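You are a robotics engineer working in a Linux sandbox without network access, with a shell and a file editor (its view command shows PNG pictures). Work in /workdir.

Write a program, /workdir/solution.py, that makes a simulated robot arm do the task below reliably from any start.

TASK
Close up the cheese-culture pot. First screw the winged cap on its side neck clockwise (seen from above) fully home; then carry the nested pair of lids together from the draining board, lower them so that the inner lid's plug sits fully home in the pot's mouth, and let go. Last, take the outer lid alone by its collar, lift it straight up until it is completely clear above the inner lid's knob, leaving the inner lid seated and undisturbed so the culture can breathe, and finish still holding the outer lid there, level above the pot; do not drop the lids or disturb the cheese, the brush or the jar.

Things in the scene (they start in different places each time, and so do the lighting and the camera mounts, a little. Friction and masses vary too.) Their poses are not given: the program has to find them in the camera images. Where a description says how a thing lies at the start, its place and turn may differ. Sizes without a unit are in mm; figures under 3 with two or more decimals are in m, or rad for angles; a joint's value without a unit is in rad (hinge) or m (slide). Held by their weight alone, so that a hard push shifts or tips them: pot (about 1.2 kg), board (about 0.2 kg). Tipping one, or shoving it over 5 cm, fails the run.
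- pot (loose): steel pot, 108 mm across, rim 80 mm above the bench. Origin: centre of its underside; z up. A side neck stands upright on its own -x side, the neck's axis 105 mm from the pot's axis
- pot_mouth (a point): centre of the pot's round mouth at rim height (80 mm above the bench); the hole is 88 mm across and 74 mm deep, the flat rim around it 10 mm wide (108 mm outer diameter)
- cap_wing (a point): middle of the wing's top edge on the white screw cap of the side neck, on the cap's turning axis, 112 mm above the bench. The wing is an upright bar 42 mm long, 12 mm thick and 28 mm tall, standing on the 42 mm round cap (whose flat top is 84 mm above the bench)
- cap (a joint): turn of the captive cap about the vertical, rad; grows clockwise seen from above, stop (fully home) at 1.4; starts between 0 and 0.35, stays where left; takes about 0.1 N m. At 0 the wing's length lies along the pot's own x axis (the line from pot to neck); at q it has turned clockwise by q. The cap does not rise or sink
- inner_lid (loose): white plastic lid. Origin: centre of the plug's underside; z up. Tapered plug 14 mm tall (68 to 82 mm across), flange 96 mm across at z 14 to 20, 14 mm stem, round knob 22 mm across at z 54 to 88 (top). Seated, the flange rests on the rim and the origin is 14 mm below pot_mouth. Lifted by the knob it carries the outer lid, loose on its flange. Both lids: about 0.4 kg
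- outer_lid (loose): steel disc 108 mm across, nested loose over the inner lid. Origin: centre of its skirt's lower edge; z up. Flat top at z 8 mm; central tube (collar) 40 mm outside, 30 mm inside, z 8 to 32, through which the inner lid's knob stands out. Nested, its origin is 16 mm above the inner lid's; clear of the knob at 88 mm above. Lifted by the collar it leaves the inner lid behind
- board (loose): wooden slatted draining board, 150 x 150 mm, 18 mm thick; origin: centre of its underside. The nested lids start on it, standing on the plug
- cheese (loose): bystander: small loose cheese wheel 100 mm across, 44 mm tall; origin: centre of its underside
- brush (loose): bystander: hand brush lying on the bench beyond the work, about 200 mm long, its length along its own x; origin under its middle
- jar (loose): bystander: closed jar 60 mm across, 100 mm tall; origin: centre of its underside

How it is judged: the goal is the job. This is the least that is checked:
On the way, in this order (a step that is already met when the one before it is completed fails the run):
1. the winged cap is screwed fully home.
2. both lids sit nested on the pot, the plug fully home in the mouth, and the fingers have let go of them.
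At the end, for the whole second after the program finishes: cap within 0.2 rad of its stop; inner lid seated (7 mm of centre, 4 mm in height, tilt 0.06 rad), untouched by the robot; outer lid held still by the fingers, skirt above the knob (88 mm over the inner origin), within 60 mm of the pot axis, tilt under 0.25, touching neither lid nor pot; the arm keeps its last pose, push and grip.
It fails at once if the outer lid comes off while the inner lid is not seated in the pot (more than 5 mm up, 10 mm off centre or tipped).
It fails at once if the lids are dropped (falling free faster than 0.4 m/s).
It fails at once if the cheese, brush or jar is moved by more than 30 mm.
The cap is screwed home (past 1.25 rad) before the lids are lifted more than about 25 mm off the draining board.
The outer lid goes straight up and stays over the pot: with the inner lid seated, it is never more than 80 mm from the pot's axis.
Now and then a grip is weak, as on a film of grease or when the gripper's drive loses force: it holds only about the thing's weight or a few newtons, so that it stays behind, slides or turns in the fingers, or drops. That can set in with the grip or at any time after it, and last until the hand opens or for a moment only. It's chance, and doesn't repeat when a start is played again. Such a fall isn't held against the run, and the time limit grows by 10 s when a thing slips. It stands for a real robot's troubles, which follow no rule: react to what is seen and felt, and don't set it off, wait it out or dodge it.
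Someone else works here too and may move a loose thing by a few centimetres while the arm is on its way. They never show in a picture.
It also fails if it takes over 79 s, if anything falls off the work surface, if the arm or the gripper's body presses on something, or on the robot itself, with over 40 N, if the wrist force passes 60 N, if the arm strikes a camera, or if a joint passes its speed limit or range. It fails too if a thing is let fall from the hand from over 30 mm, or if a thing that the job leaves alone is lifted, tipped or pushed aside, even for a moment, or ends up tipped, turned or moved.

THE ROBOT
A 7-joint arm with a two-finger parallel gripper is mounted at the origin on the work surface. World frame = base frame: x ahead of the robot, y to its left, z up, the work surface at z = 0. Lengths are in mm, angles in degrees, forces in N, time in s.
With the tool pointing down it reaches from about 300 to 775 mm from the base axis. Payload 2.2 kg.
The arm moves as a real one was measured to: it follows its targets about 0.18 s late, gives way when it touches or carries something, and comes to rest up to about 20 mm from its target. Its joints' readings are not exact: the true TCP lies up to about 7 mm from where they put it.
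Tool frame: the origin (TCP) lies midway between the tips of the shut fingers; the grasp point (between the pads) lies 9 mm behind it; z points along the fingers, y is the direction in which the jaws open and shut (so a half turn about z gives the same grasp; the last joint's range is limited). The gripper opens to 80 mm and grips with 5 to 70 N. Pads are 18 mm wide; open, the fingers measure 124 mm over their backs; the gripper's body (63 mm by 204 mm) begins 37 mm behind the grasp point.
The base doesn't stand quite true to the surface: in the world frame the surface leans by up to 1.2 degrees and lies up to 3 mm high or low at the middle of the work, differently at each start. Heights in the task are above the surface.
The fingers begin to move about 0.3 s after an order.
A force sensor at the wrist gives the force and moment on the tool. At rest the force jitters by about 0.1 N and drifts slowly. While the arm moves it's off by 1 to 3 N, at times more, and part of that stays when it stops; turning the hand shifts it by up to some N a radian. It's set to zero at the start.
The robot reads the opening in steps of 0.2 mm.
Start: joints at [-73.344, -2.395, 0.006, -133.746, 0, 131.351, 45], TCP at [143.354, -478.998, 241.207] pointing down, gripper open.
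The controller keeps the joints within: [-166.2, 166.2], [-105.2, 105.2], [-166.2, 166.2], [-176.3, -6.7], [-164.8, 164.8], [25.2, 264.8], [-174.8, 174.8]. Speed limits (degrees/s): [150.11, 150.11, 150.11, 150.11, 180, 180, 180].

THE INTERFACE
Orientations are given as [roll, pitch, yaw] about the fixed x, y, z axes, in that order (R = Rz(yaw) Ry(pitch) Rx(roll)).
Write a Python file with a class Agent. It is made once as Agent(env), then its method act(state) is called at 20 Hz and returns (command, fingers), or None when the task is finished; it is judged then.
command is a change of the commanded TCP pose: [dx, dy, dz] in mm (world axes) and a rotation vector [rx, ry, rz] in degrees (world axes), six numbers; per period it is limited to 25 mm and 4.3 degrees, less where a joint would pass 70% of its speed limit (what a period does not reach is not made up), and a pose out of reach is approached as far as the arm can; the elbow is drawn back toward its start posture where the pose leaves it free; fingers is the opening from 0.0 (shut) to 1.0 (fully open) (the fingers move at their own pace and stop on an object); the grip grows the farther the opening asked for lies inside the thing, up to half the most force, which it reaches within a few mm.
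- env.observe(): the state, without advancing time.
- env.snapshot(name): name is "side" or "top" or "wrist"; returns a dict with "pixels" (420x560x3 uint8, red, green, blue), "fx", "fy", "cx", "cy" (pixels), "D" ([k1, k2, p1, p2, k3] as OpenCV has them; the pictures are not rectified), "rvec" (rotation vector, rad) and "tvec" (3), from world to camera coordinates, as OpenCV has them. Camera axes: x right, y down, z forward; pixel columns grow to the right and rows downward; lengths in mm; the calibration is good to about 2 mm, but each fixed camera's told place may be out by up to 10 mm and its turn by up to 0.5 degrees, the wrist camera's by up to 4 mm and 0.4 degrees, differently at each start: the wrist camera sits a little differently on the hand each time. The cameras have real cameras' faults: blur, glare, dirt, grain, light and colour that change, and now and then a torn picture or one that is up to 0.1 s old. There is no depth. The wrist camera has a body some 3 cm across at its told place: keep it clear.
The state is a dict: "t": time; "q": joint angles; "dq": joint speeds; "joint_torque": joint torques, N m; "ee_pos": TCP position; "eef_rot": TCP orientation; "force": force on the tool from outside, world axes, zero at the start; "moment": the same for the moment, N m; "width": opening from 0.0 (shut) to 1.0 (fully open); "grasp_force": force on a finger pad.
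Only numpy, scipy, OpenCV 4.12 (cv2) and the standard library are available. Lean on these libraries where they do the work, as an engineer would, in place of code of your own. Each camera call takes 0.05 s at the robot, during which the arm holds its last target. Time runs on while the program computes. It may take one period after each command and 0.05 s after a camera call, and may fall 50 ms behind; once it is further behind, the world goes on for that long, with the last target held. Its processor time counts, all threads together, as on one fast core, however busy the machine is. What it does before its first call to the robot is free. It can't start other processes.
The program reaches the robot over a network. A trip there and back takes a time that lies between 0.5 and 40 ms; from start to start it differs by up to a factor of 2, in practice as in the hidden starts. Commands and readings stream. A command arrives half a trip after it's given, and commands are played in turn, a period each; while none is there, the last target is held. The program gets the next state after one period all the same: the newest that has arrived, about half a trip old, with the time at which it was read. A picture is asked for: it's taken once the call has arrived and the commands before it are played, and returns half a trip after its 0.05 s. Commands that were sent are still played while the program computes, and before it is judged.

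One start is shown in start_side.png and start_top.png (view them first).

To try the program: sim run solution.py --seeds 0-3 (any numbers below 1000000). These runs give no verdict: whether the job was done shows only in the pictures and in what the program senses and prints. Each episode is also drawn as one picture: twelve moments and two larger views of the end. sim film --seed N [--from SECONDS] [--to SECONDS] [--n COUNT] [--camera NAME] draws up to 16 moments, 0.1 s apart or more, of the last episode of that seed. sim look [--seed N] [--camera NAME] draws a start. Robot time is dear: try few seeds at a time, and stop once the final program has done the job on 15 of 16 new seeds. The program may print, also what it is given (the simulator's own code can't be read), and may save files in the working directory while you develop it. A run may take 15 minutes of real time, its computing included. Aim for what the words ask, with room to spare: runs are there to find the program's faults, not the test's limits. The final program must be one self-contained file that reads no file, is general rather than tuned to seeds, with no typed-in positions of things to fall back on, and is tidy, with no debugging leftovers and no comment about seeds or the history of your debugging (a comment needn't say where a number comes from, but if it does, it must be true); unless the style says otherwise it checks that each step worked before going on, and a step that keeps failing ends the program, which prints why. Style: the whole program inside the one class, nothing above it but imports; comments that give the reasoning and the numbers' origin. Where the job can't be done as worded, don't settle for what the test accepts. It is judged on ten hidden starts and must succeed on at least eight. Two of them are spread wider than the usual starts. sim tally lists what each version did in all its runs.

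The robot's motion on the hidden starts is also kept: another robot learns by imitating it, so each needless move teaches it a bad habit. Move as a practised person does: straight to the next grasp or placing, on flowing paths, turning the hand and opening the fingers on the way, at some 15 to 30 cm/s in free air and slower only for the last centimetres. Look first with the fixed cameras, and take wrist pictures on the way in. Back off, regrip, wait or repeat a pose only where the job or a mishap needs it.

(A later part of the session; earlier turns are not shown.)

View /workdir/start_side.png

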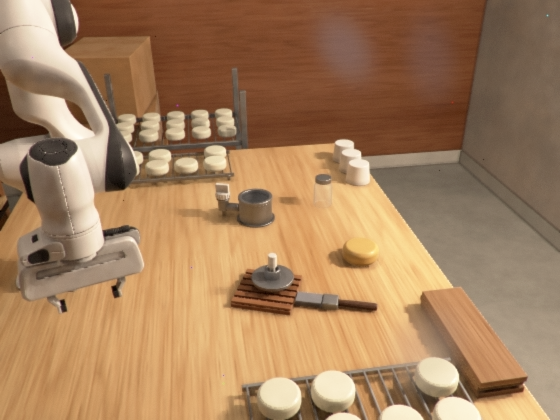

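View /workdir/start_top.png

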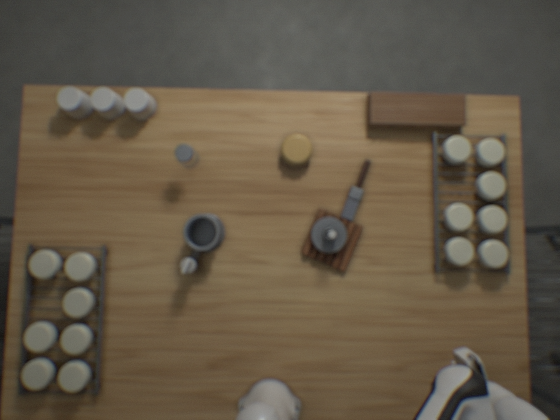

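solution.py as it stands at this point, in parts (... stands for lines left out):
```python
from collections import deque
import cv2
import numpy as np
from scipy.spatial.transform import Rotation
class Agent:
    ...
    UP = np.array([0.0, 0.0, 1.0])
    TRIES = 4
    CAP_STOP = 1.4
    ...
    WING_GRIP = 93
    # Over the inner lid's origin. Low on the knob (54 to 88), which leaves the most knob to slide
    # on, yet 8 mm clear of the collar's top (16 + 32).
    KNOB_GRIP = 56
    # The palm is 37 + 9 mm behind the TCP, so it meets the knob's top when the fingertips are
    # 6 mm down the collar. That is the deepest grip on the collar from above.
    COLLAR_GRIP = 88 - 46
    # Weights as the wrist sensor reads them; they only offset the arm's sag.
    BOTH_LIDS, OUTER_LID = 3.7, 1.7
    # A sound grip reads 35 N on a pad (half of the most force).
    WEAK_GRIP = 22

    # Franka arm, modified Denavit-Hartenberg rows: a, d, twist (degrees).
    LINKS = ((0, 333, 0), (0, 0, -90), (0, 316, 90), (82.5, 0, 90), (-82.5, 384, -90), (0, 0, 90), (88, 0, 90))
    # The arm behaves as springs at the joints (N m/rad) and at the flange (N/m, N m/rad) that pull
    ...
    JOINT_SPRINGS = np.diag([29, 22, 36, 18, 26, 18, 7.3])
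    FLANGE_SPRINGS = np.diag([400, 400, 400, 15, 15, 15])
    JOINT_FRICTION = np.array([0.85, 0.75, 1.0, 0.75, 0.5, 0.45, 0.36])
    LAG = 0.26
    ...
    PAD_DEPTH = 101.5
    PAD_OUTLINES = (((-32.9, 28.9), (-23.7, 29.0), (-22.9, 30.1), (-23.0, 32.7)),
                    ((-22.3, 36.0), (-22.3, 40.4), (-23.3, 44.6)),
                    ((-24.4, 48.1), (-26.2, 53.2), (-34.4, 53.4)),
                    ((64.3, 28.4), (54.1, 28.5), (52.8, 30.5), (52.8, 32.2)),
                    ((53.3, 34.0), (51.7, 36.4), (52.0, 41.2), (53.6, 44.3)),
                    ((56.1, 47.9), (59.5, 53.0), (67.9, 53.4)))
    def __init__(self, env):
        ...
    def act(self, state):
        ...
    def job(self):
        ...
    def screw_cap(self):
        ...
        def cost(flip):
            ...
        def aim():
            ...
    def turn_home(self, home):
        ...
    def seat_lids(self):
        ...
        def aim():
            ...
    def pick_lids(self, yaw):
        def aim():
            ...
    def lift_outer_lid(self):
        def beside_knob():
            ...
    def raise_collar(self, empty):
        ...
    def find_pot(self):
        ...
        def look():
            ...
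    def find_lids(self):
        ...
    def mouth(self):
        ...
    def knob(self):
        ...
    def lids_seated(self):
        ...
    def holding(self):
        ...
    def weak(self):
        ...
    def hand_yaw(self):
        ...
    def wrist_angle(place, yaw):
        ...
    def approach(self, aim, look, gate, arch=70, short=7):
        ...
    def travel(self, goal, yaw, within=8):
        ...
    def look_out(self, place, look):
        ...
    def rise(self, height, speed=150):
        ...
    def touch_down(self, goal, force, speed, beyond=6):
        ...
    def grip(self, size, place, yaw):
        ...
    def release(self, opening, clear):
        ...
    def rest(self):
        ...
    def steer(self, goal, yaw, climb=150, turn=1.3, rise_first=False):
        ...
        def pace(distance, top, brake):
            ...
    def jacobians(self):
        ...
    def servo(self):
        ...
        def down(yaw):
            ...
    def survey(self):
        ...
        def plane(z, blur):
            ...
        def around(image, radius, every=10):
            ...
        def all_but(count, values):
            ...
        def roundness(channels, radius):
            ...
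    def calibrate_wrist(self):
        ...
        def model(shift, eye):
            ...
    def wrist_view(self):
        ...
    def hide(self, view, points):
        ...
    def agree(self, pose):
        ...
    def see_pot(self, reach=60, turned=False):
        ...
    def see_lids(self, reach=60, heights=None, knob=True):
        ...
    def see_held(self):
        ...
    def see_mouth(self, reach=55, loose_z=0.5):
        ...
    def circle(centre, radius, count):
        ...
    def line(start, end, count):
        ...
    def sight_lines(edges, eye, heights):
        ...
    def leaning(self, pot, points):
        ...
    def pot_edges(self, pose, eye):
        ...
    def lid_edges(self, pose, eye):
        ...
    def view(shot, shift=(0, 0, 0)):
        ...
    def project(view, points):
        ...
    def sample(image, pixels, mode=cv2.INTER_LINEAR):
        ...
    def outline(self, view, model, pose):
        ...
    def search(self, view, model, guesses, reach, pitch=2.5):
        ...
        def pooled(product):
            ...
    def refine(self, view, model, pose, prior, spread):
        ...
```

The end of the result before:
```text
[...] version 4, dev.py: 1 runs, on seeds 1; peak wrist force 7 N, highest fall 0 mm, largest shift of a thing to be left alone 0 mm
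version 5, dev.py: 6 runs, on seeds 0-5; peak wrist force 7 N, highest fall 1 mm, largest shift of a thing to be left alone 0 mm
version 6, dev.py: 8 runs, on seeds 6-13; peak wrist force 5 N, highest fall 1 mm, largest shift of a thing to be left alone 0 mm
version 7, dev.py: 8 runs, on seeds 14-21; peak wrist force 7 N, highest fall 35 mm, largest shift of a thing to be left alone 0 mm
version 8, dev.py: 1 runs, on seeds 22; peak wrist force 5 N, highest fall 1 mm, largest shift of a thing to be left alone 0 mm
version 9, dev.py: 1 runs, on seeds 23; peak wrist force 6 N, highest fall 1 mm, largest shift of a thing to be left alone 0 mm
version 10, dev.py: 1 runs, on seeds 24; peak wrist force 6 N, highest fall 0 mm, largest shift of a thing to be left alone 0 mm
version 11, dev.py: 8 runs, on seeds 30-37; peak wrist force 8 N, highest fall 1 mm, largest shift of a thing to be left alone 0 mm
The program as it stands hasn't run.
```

```bash
cd /workdir && sed -n 305,586p solution.py
```

```text
            lids = self.survey()[1]
            if lids is not None:
                self.lids = lids

    def mouth(self):
        return self.leaning(self.pot, self.pot[:3] + [105 * np.cos(self.pot[3]), 105 * np.sin(self.pot[3]), 80])

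    def knob(self):
        """The point on the knob's axis at the height of the inner lid's origin."""
        return self.lids[:3] + [self.lids[3], self.lids[4], 0]

    def lids_seated(self):
        # A plug that has missed rests on the rim: up to 14 mm high and 10 mm or more off centre.
        off = self.lids[:3] - self.mouth() + 14 * self.UP
        return np.hypot(off[0], off[1]) < 9 and -12 < off[2] < 8

    def holding(self):
        return abs(self.width - self.size) < 5

    def weak(self):
        return self.state["grasp_force"] < self.WEAK_GRIP

    def hand_yaw(self):
        """The measured yaw, on the same winding as the reference."""
        return self.yaw + (np.radians(self.state["eef_rot"][2]) - self.yaw + np.pi) % (2 * np.pi) - np.pi

    @staticmethod
    def wrist_angle(place, yaw):
        """The last joint's angle with the hand down: as at the start, 45 degrees when it faces outward."""
        return np.pi / 4 + np.arctan2(place[1], place[0]) - yaw

    # ---------------------------------------------------------------- moves

    def approach(self, aim, look, gate, arch=70, short=7):
        """Fly to the pose aim() down a funnel, taking wrist pictures with look() on the way in.

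        The hand stays `gate` above the goal, and up to `arch` more while far off, until a picture
        from near by agrees with the aim; normally that comes soon enough not to stop. The move
        ends `short` of the goal, still under way, so that the next one flows on from it.
        """
        self.sightings.clear()
        calm, until = np.array(self.state["force"]), self.now + 12
        confirmed, slipped, looked, waited = False, False, -1.0, 0.0
        while self.now < until and waited < 1.5:
            if self.held is not None and not self.holding():
                return "the load is gone"
            slipped |= self.held is not None and self.weak()
            goal, yaw = aim()
            real_gap = np.linalg.norm((goal - self.tcp)[:2])
            if self.now - looked > 0.26:
                if real_gap < 90 and (self.tcp[2] - goal[2] > gate - 8 or not confirmed):
                    looked = self.now
                    if look():
                        confirmed = real_gap < 45 and np.linalg.norm((aim()[0] - goal)[:2]) < 6
                elif slipped:
                    looked, slipped = self.now, False
                    self.see_held()
                goal, yaw = aim()
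            gap = np.linalg.norm((goal - self.ref)[:2])
            lined_up = confirmed and gap < 9 and abs(yaw - self.yaw) < 0.12
            height = 0 if lined_up else gate + min(arch, 0.7 * gap)
            self.steer(goal + height * self.UP, yaw, climb=90 if lined_up else 150, rise_first=True)
            yield
            if np.linalg.norm(self.state["force"] - calm) > 12:
                self.rest()
                return "bumped into something on the way"
            if lined_up and self.ref[2] - goal[2] < short:
                return None
            waited += self.dt * (gap < 9 and not confirmed)
        return "the wrist camera does not find the goal"

    def travel(self, goal, yaw, within=8):
        until = self.now + 6
        while np.linalg.norm(goal - self.tcp) > within and self.now < until:
            self.steer(goal, yaw, rise_first=True)
            yield

    def look_out(self, place, look):
        """Look from 270 mm up, a little behind `place`, where the picture covers most ground round it."""
        yield from self.travel(np.r_[place[:2] - 30 * self.hand.apply([1, 0, 0])[:2], 270], self.yaw)
        self.sightings.clear()
        return look() or look()

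    def rise(self, height, speed=150):
        """Go straight up until the TCP passes `height`, without braking for it, or a grip gives way."""
        goal, until = np.r_[self.ref[:2], height + 75], self.now + 2
        while self.tcp[2] < height and self.now < until and not (self.held is not None and self.weak()):
            self.steer(goal, self.yaw, climb=speed)
            yield

    def touch_down(self, goal, force, speed, beyond=6):
        """Sink, slowing to `speed` near `goal`, until the upward force passes `force`. True if it does."""
        trim, until = self.trim[2], self.now + 6
        while self.tcp[2] > goal[2] - beyond and self.state["force"][2] < force and self.now < until:
            if self.held is not None and not self.holding():
                break
            above = max(0, self.ref[2] - goal[2] - 4)
            self.steer(goal - 25 * self.UP, self.yaw, climb=min(speed + 2 * above, 70))
            yield
        self.trim[2] = trim     # what the integrator gathered against the contact is no sag
        self.rest()
        return self.state["force"][2] >= force

    def grip(self, size, place, yaw):
        """Close on a thing `size` wide while the hand settles. True if the grip is firm.

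        Asking for 8 mm less gives the full force, and keeps fingers that lose the collar from
        closing on the knob behind it. A grip that feels weak is opened and taken again.
        """
        self.size = size
        for _ in range(2):
            self.opening = size - 8
            until, touching = self.now + 1.3, 0.0
            while self.weak() and touching < 0.3 and self.now < until:
                self.steer(place, yaw, climb=90)
                yield
                touching += self.dt * self.holding()
            if not self.holding() or not self.weak():
                return self.holding()
            yield from self.release(size + 14, clear=size + 8)
        return False

    def release(self, opening, clear):
        """Open the hand where it is, and wait until the fingers are `clear` apart."""
        self.opening, self.held, self.load = opening, None, 0.0
        place, until = self.ref, self.now + 1.5
        while self.width < clear and self.now < until:
            self.steer(place, self.yaw)
            yield

    def rest(self):
        """Stop the reference where the hand really is, so that it does not push on."""
        self.ref, self.yaw = self.tcp, self.hand_yaw()
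        self.velocity, self.spin = np.zeros(3), 0.0
        self.trail.clear()

    def steer(self, goal, yaw, climb=150, turn=1.3, rise_first=False):
        """Move the reference one period toward a goal that may shift, with bounded acceleration."""

        def pace(distance, top, brake):
            # Steady braking that ends in a soft, exponential landing.
            soft = brake / 7
            return min(top, np.sqrt(2 * brake * distance + soft ** 2) - soft)

        to_go = goal - self.ref
        gap = np.linalg.norm(to_go[:2])
        speed = 260 * (np.clip(1 - to_go[2] / 50, 0.02, 1) if rise_first else 1)
        across = to_go[:2] / max(gap, 1e-9) * pace(gap, speed, 350)
        # The elbow runs out of range near 300 mm from the base, so a path bends round that.
        radius = np.linalg.norm(self.ref[:2])
        room = radius - min(330, np.linalg.norm(goal[:2]) - 30)
        across += self.ref[:2] / radius * max(0, -2 * room - across @ self.ref[:2] / radius)
        change = np.r_[across, np.sign(to_go[2]) * pace(abs(to_go[2]), climb, 300)] - self.velocity
        self.velocity = self.velocity + change * min(1, 600 * self.dt / (np.linalg.norm(change) + 1e-9))
        self.ref = self.ref + self.velocity * self.dt
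        spin = np.sign(yaw - self.yaw) * pace(abs(yaw - self.yaw), turn, 2.5)
        self.spin += np.clip(spin - self.spin, -4 * self.dt, 4 * self.dt)
        self.yaw += self.spin * self.dt

    # ---------------------------------------------------------------- following the reference

    def jacobians(self):
        """The Jacobians of the TCP and of the flange (107 mm past the last joint), in m and rad."""
        frame, axes, origins = np.eye(4), [], []
        for (a, d, twist), angle in zip(self.LINKS, np.radians(self.state["q"])):
            ct, st, c, s = np.cos(np.radians(twist)), np.sin(np.radians(twist)), np.cos(angle), np.sin(angle)
            frame = frame @ [[c, -s, 0, a], [s * ct, c * ct, -st, -d * st], [s * st, c * st, ct, d * ct], [0, 0, 0, 1]]
            axes.append(frame[:3, 2])
            origins.append(frame[:3, 3])
        axes, origins = np.array(axes), np.array(origins)
        return [np.vstack([np.cross(axes, point - origins).T / 1000, axes.T])
                for point in (self.tcp, origins[-1] + 107 * axes[-1])]

    def servo(self):
        """The command: the reference, plus the spring stretch that overcomes friction and load.

        Left alone, friction lets the arm stick some 5 mm off its target, more than the collar's
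        clearance. A mild PI term on the error from where the arm is due takes up the remainder.
        """

        def down(yaw):
            return Rotation.from_euler("xyz", [np.pi, 0, yaw])

        self.trail.append((self.now, *self.ref, self.yaw))
        times, *tracks = np.array(self.trail).T
        due = np.array([np.interp(self.now - self.LAG, times, track) for track in tracks])
        error = np.r_[(due[:3] - self.tcp) / 1000, (down(due[3]) * self.hand.inv()).as_rotvec()]
        tip, flange = self.jacobians()
        # Each joint's friction term swings over to the side the joint should move to within
        # 0.004 rad of wanted travel. Only 80 % is supplied, since too much makes the arm hunt.
        wanted = np.linalg.pinv(tip) @ (np.r_[self.velocity / 1000, 0, 0, self.spin] + 3 * error)
        self.slip = np.clip(self.slip + wanted * self.dt / 0.004, -1, 1)
        torque = 0.8 * self.JOINT_FRICTION * self.slip + tip[2] * self.load
        stiffness = self.JOINT_SPRINGS + flange.T @ self.FLANGE_SPRINGS @ flange
        limit = np.repeat([0.02, 0.05], 3)      # the arm rests up to 20 mm from its target
        self.trim = np.clip(self.trim + 1.5 * self.dt * np.clip(error, -limit / 5, limit / 5), -limit, limit)
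        offset = tip @ np.linalg.solve(stiffness, torque) + self.trim + 0.4 * error
        # Staying inside the limits of a period (25 mm, 4.3 degrees) keeps `sent` true to the robot's target.
        place, facing = self.sent
        shift = self.ref + 1000 * offset[:3] - place
        turn = (Rotation.from_rotvec(offset[3:]) * down(self.yaw) * facing.inv()).as_rotvec(degrees=True)
        shift *= min(1, 22 / (np.linalg.norm(shift) + 1e-9))
        turn *= min(1, 4.2 / (np.linalg.norm(turn) + 1e-9))
        self.sent = place + shift, Rotation.from_rotvec(turn, degrees=True) * facing
        return np.r_[shift, turn]

    # ---------------------------------------------------------------- finding the things

    def survey(self):
        """Rough poses of the pot and the lids from the top camera; None for one that is not there.

        Both are grey discs 108 mm across. The pot is dark inside and has the white cap 105 mm
        off; the lids have the white knob in the middle and the dark board around. Each cue is
        capped, so that no single strong one can pass off a cup or a cheese as either.
        """
        view = self.view(self.env.snapshot("top"))
        cell = 4.0
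        x, y = np.meshgrid(np.arange(150, 900, cell), np.arange(-620, 620, cell), indexing="ij")
        turns = np.radians(np.arange(0, 360, 3))

        def plane(z, blur):
            image = self.sample(view["image"], self.project(view, np.dstack([x, y, np.full_like(x, z)])))
            return cv2.split(cv2.GaussianBlur(image, (0, 0), blur / cell))

        def around(image, radius, every=10):
            """For each cell, the values on a ring about it (12 of them by default)."""
            shifts = np.rint(-radius / cell * np.c_[np.cos(turns), np.sin(turns)][::every]).astype(int)
            return np.array([np.roll(image, shift, (0, 1)) for shift in shifts])

        def all_but(count, values):
            return np.sort(values, axis=0)[count]

        def roundness(channels, radius):
            """1 where edges run all along a ring, whatever their contrast."""
            gx, gy = np.gradient(np.array(channels), axis=(1, 2))
            power = (gx * gx + gy * gy).sum(0) + 0.02 ** 2
            straight, skew = (gx * gx - gy * gy).sum(0) / power, (2 * gx * gy).sum(0) / power
            double = 2 * turns[::5, None, None]
            return (around(straight, radius, 5) * np.cos(double) + around(skew, radius, 5) * np.sin(double)).mean(0)

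        in_reach = abs(np.hypot(x, y) - 540) < 260
        light, grey = plane(95, 5)
        cap = all_but(2, grey - around(grey, 32)) + 2 * np.minimum(all_but(5, light - around(light, 32)), 0.25)
        knob = all_but(3, light - around(light, 24))

        light, grey = plane(75, 4)
        disc = all_but(3, np.minimum(around(grey, 44), around(grey, 20)) - around(grey, 74))
        hollow = all_but(4, around(light, 49) - around(light, 28))
        necks = around(cap, 105, 1) + np.minimum(around(grey, 72, 1) - np.median(around(grey, 74), axis=0), 0.3) / 2
        pots = in_reach * (np.minimum(disc, 0.4) + 2 * np.minimum(hollow, 0.1) + np.minimum(necks.max(0), 0.6)
                           + roundness((light, grey), 55) / 2 - np.maximum(cv2.dilate(knob, np.ones((5, 5))), 0))
        i = np.unravel_index(pots.argmax(), x.shape)
        neck = turns[necks[:, i[0], i[1]].argmax()]
        # The cap starts between 0 and 0.35 rad; the wrist camera will tell where.
        pot = np.array([x[i] + 105 * np.cos(neck), y[i] + 105 * np.sin(neck), 0, neck - np.pi, 0.17, 0, 0])

        light, grey = plane(40, 5)
        disc = all_but(1, np.minimum(around(grey, 42), around(grey, 22)) - around(grey, 66))
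        board = all_but(5, np.median(around(light, 125), axis=0) - around(light, 66))
        lids = (np.minimum(disc, 0.5) + 2 * np.minimum(cv2.dilate(knob, np.ones((3, 3))), 0.15)
                + np.minimum(board, 0.15) + roundness((light, grey), 53) / 2)
        lids *= in_reach & (np.hypot(x - x[i], y - y[i]) > 100)
        j = np.unravel_index(lids.argmax(), x.shape)
        # In sample pictures the pot scores over 1.4 and the lids over 0.85.
        return pot if pots[i] > 0.8 else None, np.array([x[j], y[j], 18, 0, 0]) if lids[j] > 0.5 else None

    def calibrate_wrist(self):
        """The wrist camera sits up to 4 mm off its told place; where it sees the pads tells how."""
        corners = [np.c_[line, np.full(len(line), self.PAD_DEPTH)] for line in self.PAD_OUTLINES]
        pads = np.concatenate([self.line(a, b, 8) for line in corners for a, b in zip(line, line[1:])])

        def model(shift, eye):
            return pads + [shift, np.zeros(3)], np.ones(len(pads), bool)

        self.camera_shift = np.zeros(3)
        for _ in range(3):
            shot = self.env.snapshot("wrist")
            view = self.view(dict(shot, rvec=np.zeros(3), tvec=np.zeros(3)))
            start = self.search(view, model, [np.array([0, 0, z]) for z in (-2.0, 2.0)], 6, pitch=0.75)
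            shift, _, share = self.refine(view, model, start, np.zeros(3), np.full(3, 3.0))
            if share > 0.6:
                self.camera_shift = shift
```

```bash
cd /workdir && python3 - <<'E'
s=open('solution.py').read()
a="    # Weights as the wrist sensor reads them; they only offset the arm's sag.\n"
assert a in s
s=s.replace(a,"    # Typical weights as the wrist sensor reads them, to offset the arm's sag and to judge what it carries.\n")
open('solution.py','w').write(s)
E
sim run solution.py --seeds 200-207
```

```text
seed 200: ran (20.14 s, 0.14 s of it while the program computed)
  peaks (forces smoothed over 0.04 s; joint_speed as a share of its limit): {'wrist_N': 4.65, 'joint_speed': 0.33}
  printed:
    Done: cap home, inner lid seated, outer lid held clear above it
seed 201: ran (21.29 s, 0.15 s of it while the program computed)
  peaks (forces smoothed over 0.04 s; joint_speed as a share of its limit): {'wrist_N': 4.38, 'joint_speed': 0.33}
  printed:
    Done: cap home, inner lid seated, outer lid held clear above it
seed 202: ran (20.22 s, 0.16 s of it while the program computed)
  peaks (forces smoothed over 0.04 s; joint_speed as a share of its limit): {'wrist_N': 6.85, 'joint_speed': 0.34}
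  printed:
    Done: cap home, inner lid seated, outer lid held clear above it
seed 203: ran (20.48 s, 0.14 s of it while the program computed)
  peaks (forces smoothed over 0.04 s; joint_speed as a share of its limit): {'wrist_N': 5.29, 'joint_speed': 0.33}; upsets: ['pot was moved 23 mm at 3.1 s']
  printed:
    Done: cap home, inner lid seated, outer lid held clear above it
seed 204: ran (20.59 s, 0.12 s of it while the program computed)
  peaks (forces smoothed over 0.04 s; joint_speed as a share of its limit): {'wrist_N': 4.78, 'joint_speed': 0.32}
  printed:
    Done: cap home, inner lid seated, outer lid held clear above it
seed 205: ran (20.32 s, 0.11 s of it while the program computed)
  peaks (forces smoothed over 0.04 s; joint_speed as a share of its limit): {'wrist_N': 4.43, 'joint_speed': 0.33}; upsets: ['pot was moved 21 mm at 2.8 s']
  printed:
    Done: cap home, inner lid seated, outer lid held clear above it
seed 206: ran (25.37 s, 0.34 s of it while the program computed)
  peaks (forces smoothed over 0.04 s; joint_speed as a share of its limit): {'wrist_N': 5.05, 'joint_speed': 0.33}; upsets: ['pot was moved 22 mm at 2.9 s']
  printed:
    seat_lids at 12.8 s: the lids slipped out of the fingers
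    Done: cap home, inner lid seated, outer lid held clear above it
seed 207: ran (21.05 s, 0.17 s of it while the program computed)
  peaks (forces smoothed over 0.04 s; joint_speed as a share of its limit): {'wrist_N': 4.5, 'joint_speed': 0.33}; upsets: ['pot was moved 16 mm at 1.8 s']
  printed:
    Done: cap home, inner lid seated, outer lid held clear above it
seed 200 drawn, picture: /workdir/pics/film_62_200.png
seed 201 drawn, picture: /workdir/pics/film_62_201.png
seed 202 drawn, picture: /workdir/pics/film_62_202.png
seed 203 drawn, picture: /workdir/pics/film_62_203.png
seed 204 drawn, picture: /workdir/pics/film_62_204.png
seed 205 drawn, picture: /workdir/pics/film_62_205.png
seed 206 drawn, picture: /workdir/pics/film_62_206.png
seed 207 drawn, picture: /workdir/pics/film_62_207.png
8 run
```

View /workdir/pics/film_62_206.png

```bash
cd /workdir && sim tally | tail -2; sim film --seed 206 --from 10.5 --to 15 --n 16 --camera side; python3 -c "
import cv2;print(cv2.imread('pics/film_62_206.png').shape)"
```

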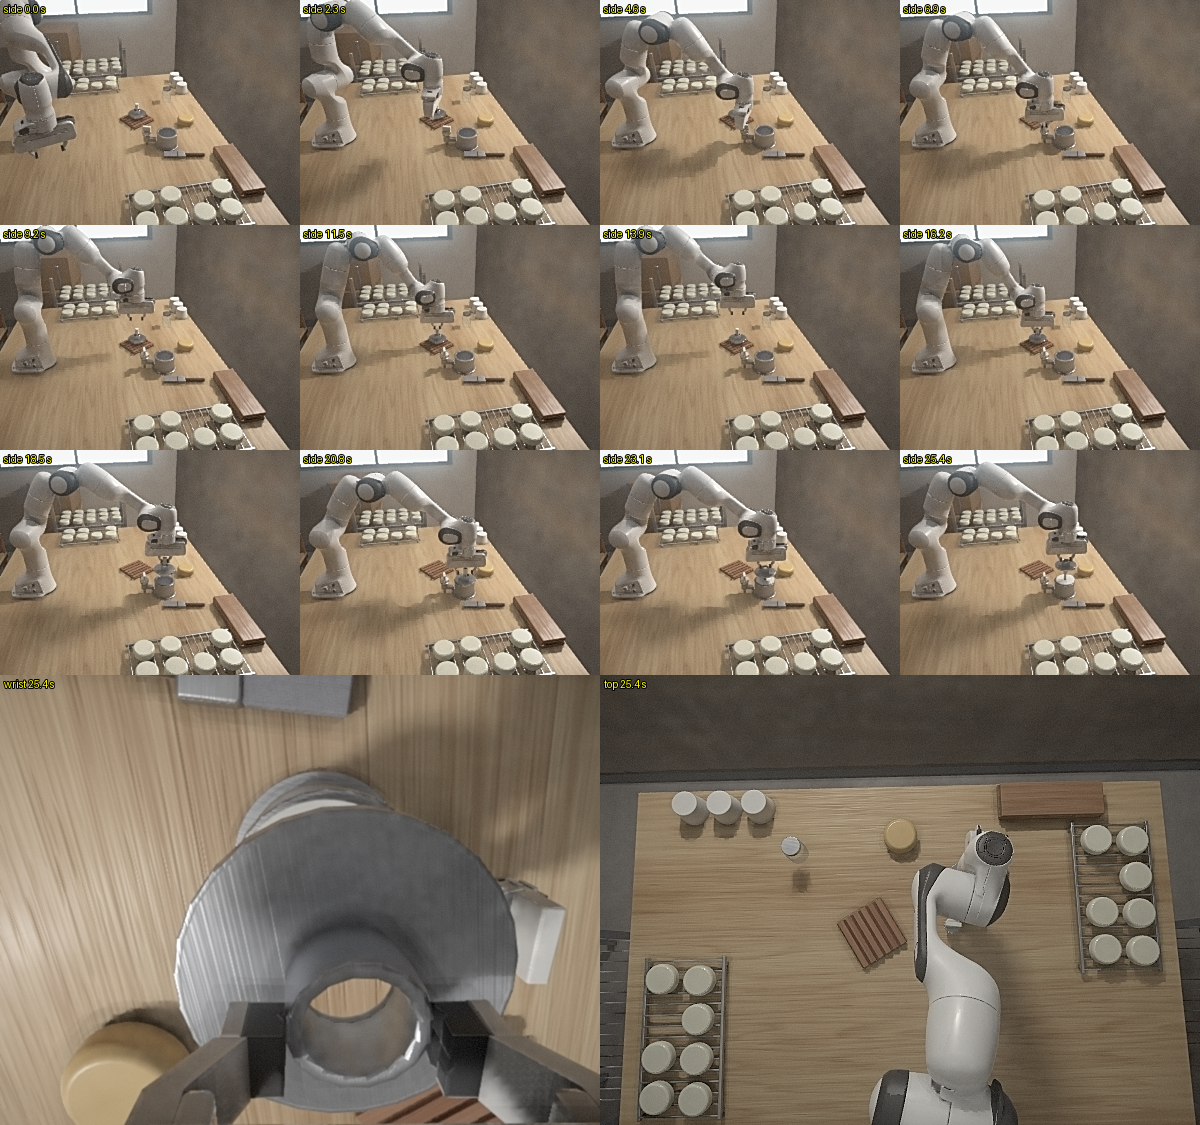

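```text
version 11, dev.py: 8 runs, on seeds 30-37; peak wrist force 8 N, highest fall 1 mm, largest shift of a thing to be left alone 0 mm
version 12, solution.py as it stands: 8 runs, on seeds 200-207; peak wrist force 7 N, highest fall 1 mm, largest shift of a thing to be left alone 0 mm
picture: /workdir/pics/part_3_206.png
(1125, 1200, 3)
```

View /workdir/pics/part_3_206.png

```bash
cd /workdir && sim run solution.py --seeds 208-215
```

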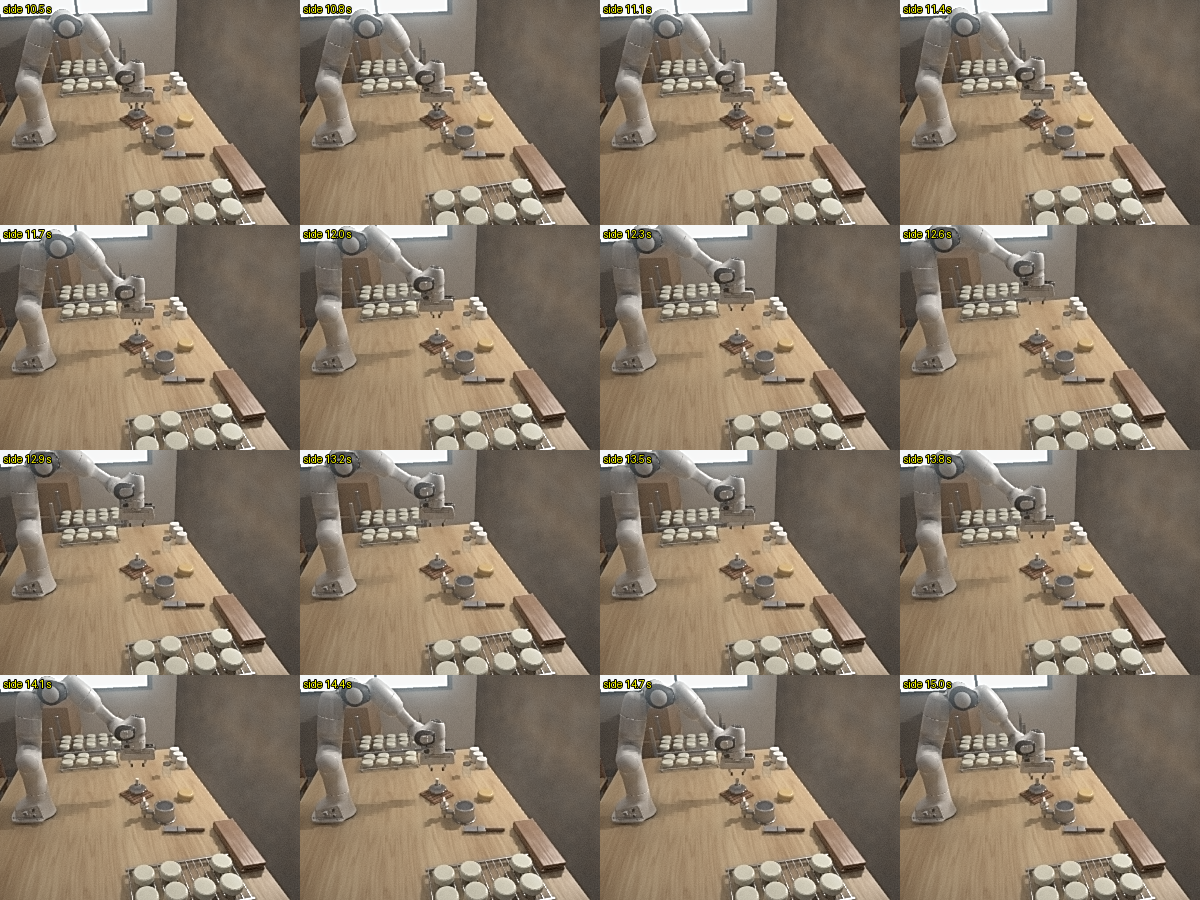

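```text
seed 208: ran (19.88 s, 0.16 s of it while the program computed)
  peaks (forces smoothed over 0.04 s; joint_speed as a share of its limit): {'wrist_N': 5.22, 'joint_speed': 0.33}
  printed:
    Done: cap home, inner lid seated, outer lid held clear above it
seed 209: ran (20.52 s, 0.14 s of it while the program computed)
  peaks (forces smoothed over 0.04 s; joint_speed as a share of its limit): {'wrist_N': 5.31, 'joint_speed': 0.33}
  printed:
    Done: cap home, inner lid seated, outer lid held clear above it
seed 210: ran (20.36 s, 0.17 s of it while the program computed)
  peaks (forces smoothed over 0.04 s; joint_speed as a share of its limit): {'wrist_N': 6.14, 'joint_speed': 0.33}; upsets: ['pot was moved 23 mm at 3.2 s']
  printed:
    Done: cap home, inner lid seated, outer lid held clear above it
seed 211: ran (20.99 s, 0.18 s of it while the program computed)
  peaks (forces smoothed over 0.04 s; joint_speed as a share of its limit): {'wrist_N': 8.01, 'joint_speed': 0.32}; upsets: ['pot was moved 22 mm at 2.4 s']
  printed:
    Done: cap home, inner lid seated, outer lid held clear above it
seed 212: ran (19.56 s, 0.11 s of it while the program computed)
  peaks (forces smoothed over 0.04 s; joint_speed as a share of its limit): {'wrist_N': 5.23, 'joint_speed': 0.32}
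  printed:
    Done: cap home, inner lid seated, outer lid held clear above it
seed 213: ran (21.79 s, 0.17 s of it while the program computed)
  peaks (forces smoothed over 0.04 s; joint_speed as a share of its limit): {'wrist_N': 4.79, 'joint_speed': 0.32}
  printed:
    Done: cap home, inner lid seated, outer lid held clear above it
seed 214: ran (19.75 s, 0.13 s of it while the program computed)
  peaks (forces smoothed over 0.04 s; joint_speed as a share of its limit): {'wrist_N': 5.3, 'joint_speed': 0.34}; upsets: ['pot was moved 24 mm at 1.7 s']
  printed:
    Done: cap home, inner lid seated, outer lid held clear above it
seed 215: ran (20.36 s, 0.14 s of it while the program computed)
  peaks (forces smoothed over 0.04 s; joint_speed as a share of its limit): {'wrist_N': 10.77, 'joint_speed': 0.34}; upsets: ['pot was moved 25 mm at 1.9 s']
  printed:
    Done: cap home, inner lid seated, outer lid held clear above it
seed 208 drawn, picture: /workdir/pics/film_70_208.png
seed 209 drawn, picture: /workdir/pics/film_70_209.png
seed 210 drawn, picture: /workdir/pics/film_70_210.png
seed 211 drawn, picture: /workdir/pics/film_70_211.png
seed 212 drawn, picture: /workdir/pics/film_70_212.png
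seed 213 drawn, picture: /workdir/pics/film_70_213.png
seed 214 drawn, picture: /workdir/pics/film_70_214.png
seed 215 drawn, picture: /workdir/pics/film_70_215.png
8 run
```

```bash
cd /workdir && sim tally | tail -1; python3 - <<'E'
import cv2,numpy as np,glob
W=[];S=[]
for s in range(200,216):
    im=cv2.imread(glob.glob(f'pics/film_*_{s}.png')[0])
    w=cv2.resize(im[675:,:600],(400,300),interpolation=cv2.INTER_AREA)
    sd=cv2.resize(im[450+50:675-25,900+70:1200-30],(400,300),interpolation=cv2.INTER_CUBIC)
    for x,L in((w,W),(sd,S)):
        cv2.putText(x,str(s),(330,25),0,0.8,(0,0,255),2);L.append(x)
for n,L in(('a.png',W),('b.png',S)):
    cv2.imwrite(n,np.vstack([np.hstack(L[i:i+4]) for i in range(0,16,4)]))
E
```

View /workdir/a.png

View /workdir/b.png

```text
version 12, solution.py as it stands: 16 runs, on seeds 200-215; peak wrist force 11 N, highest fall 1 mm, largest shift of a thing to be left alone 0 mm
```

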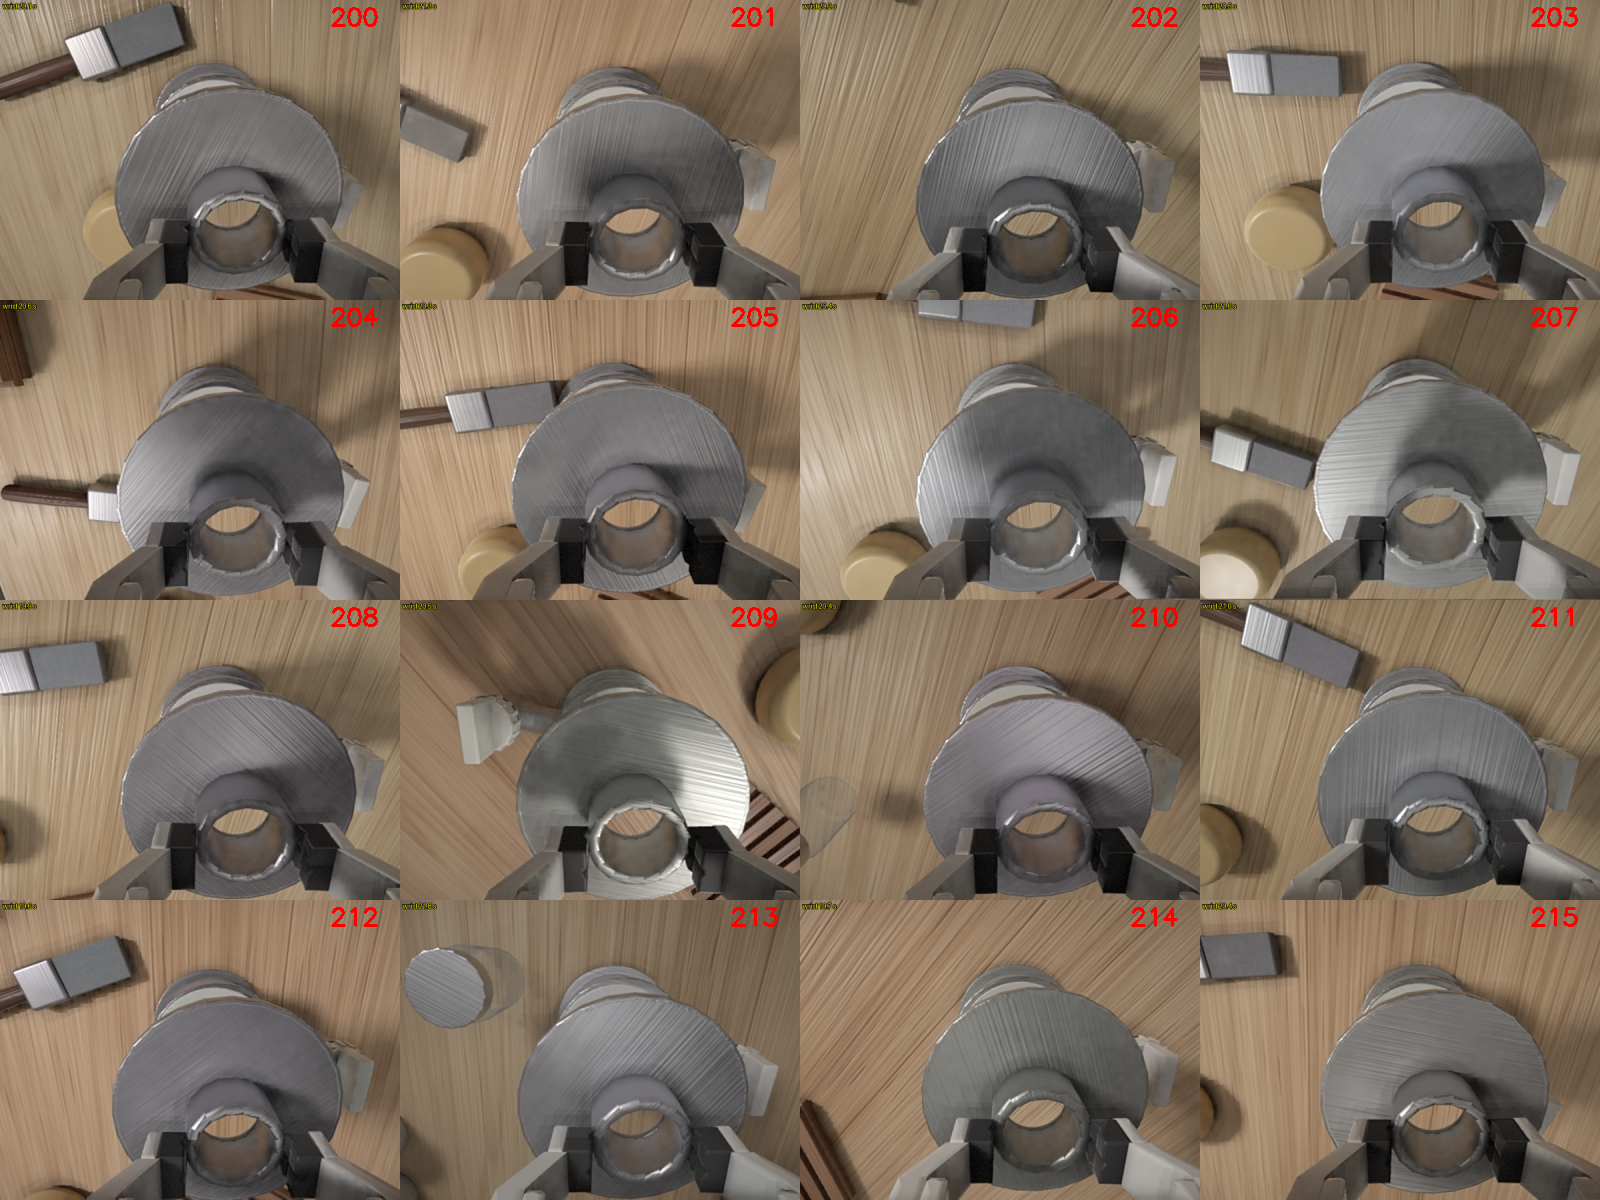

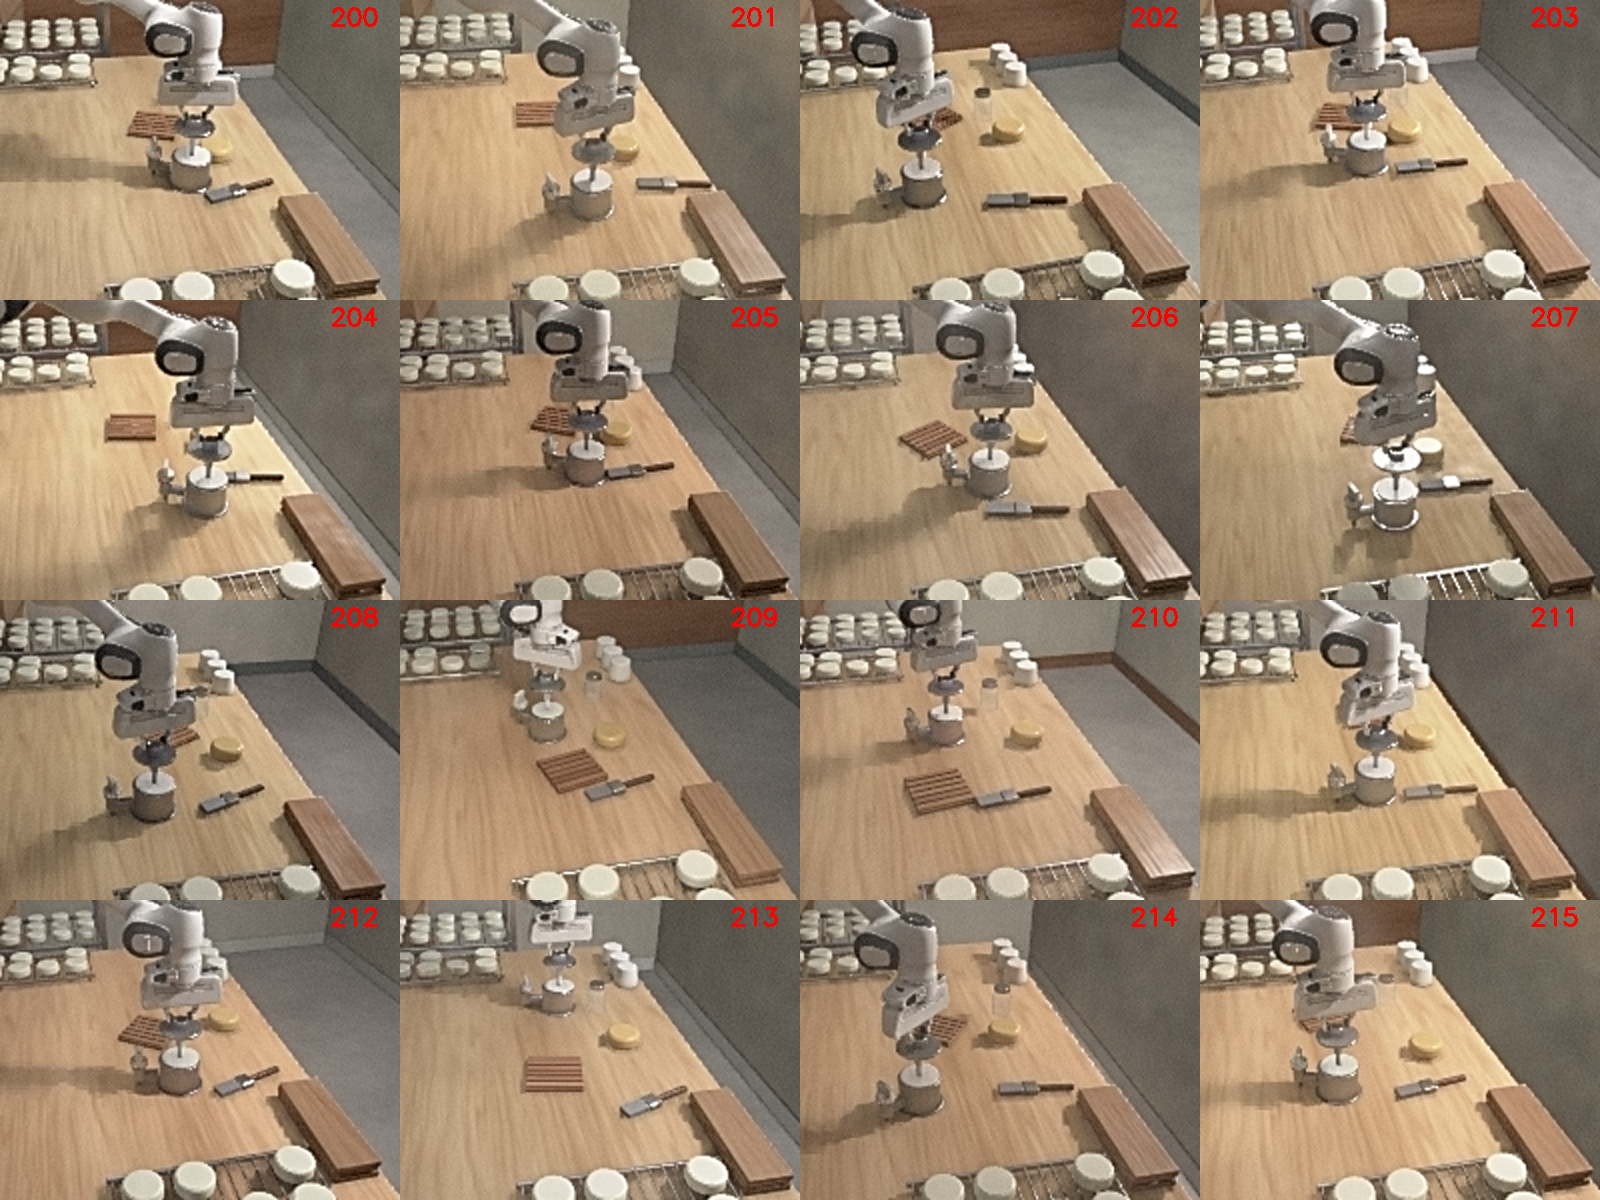

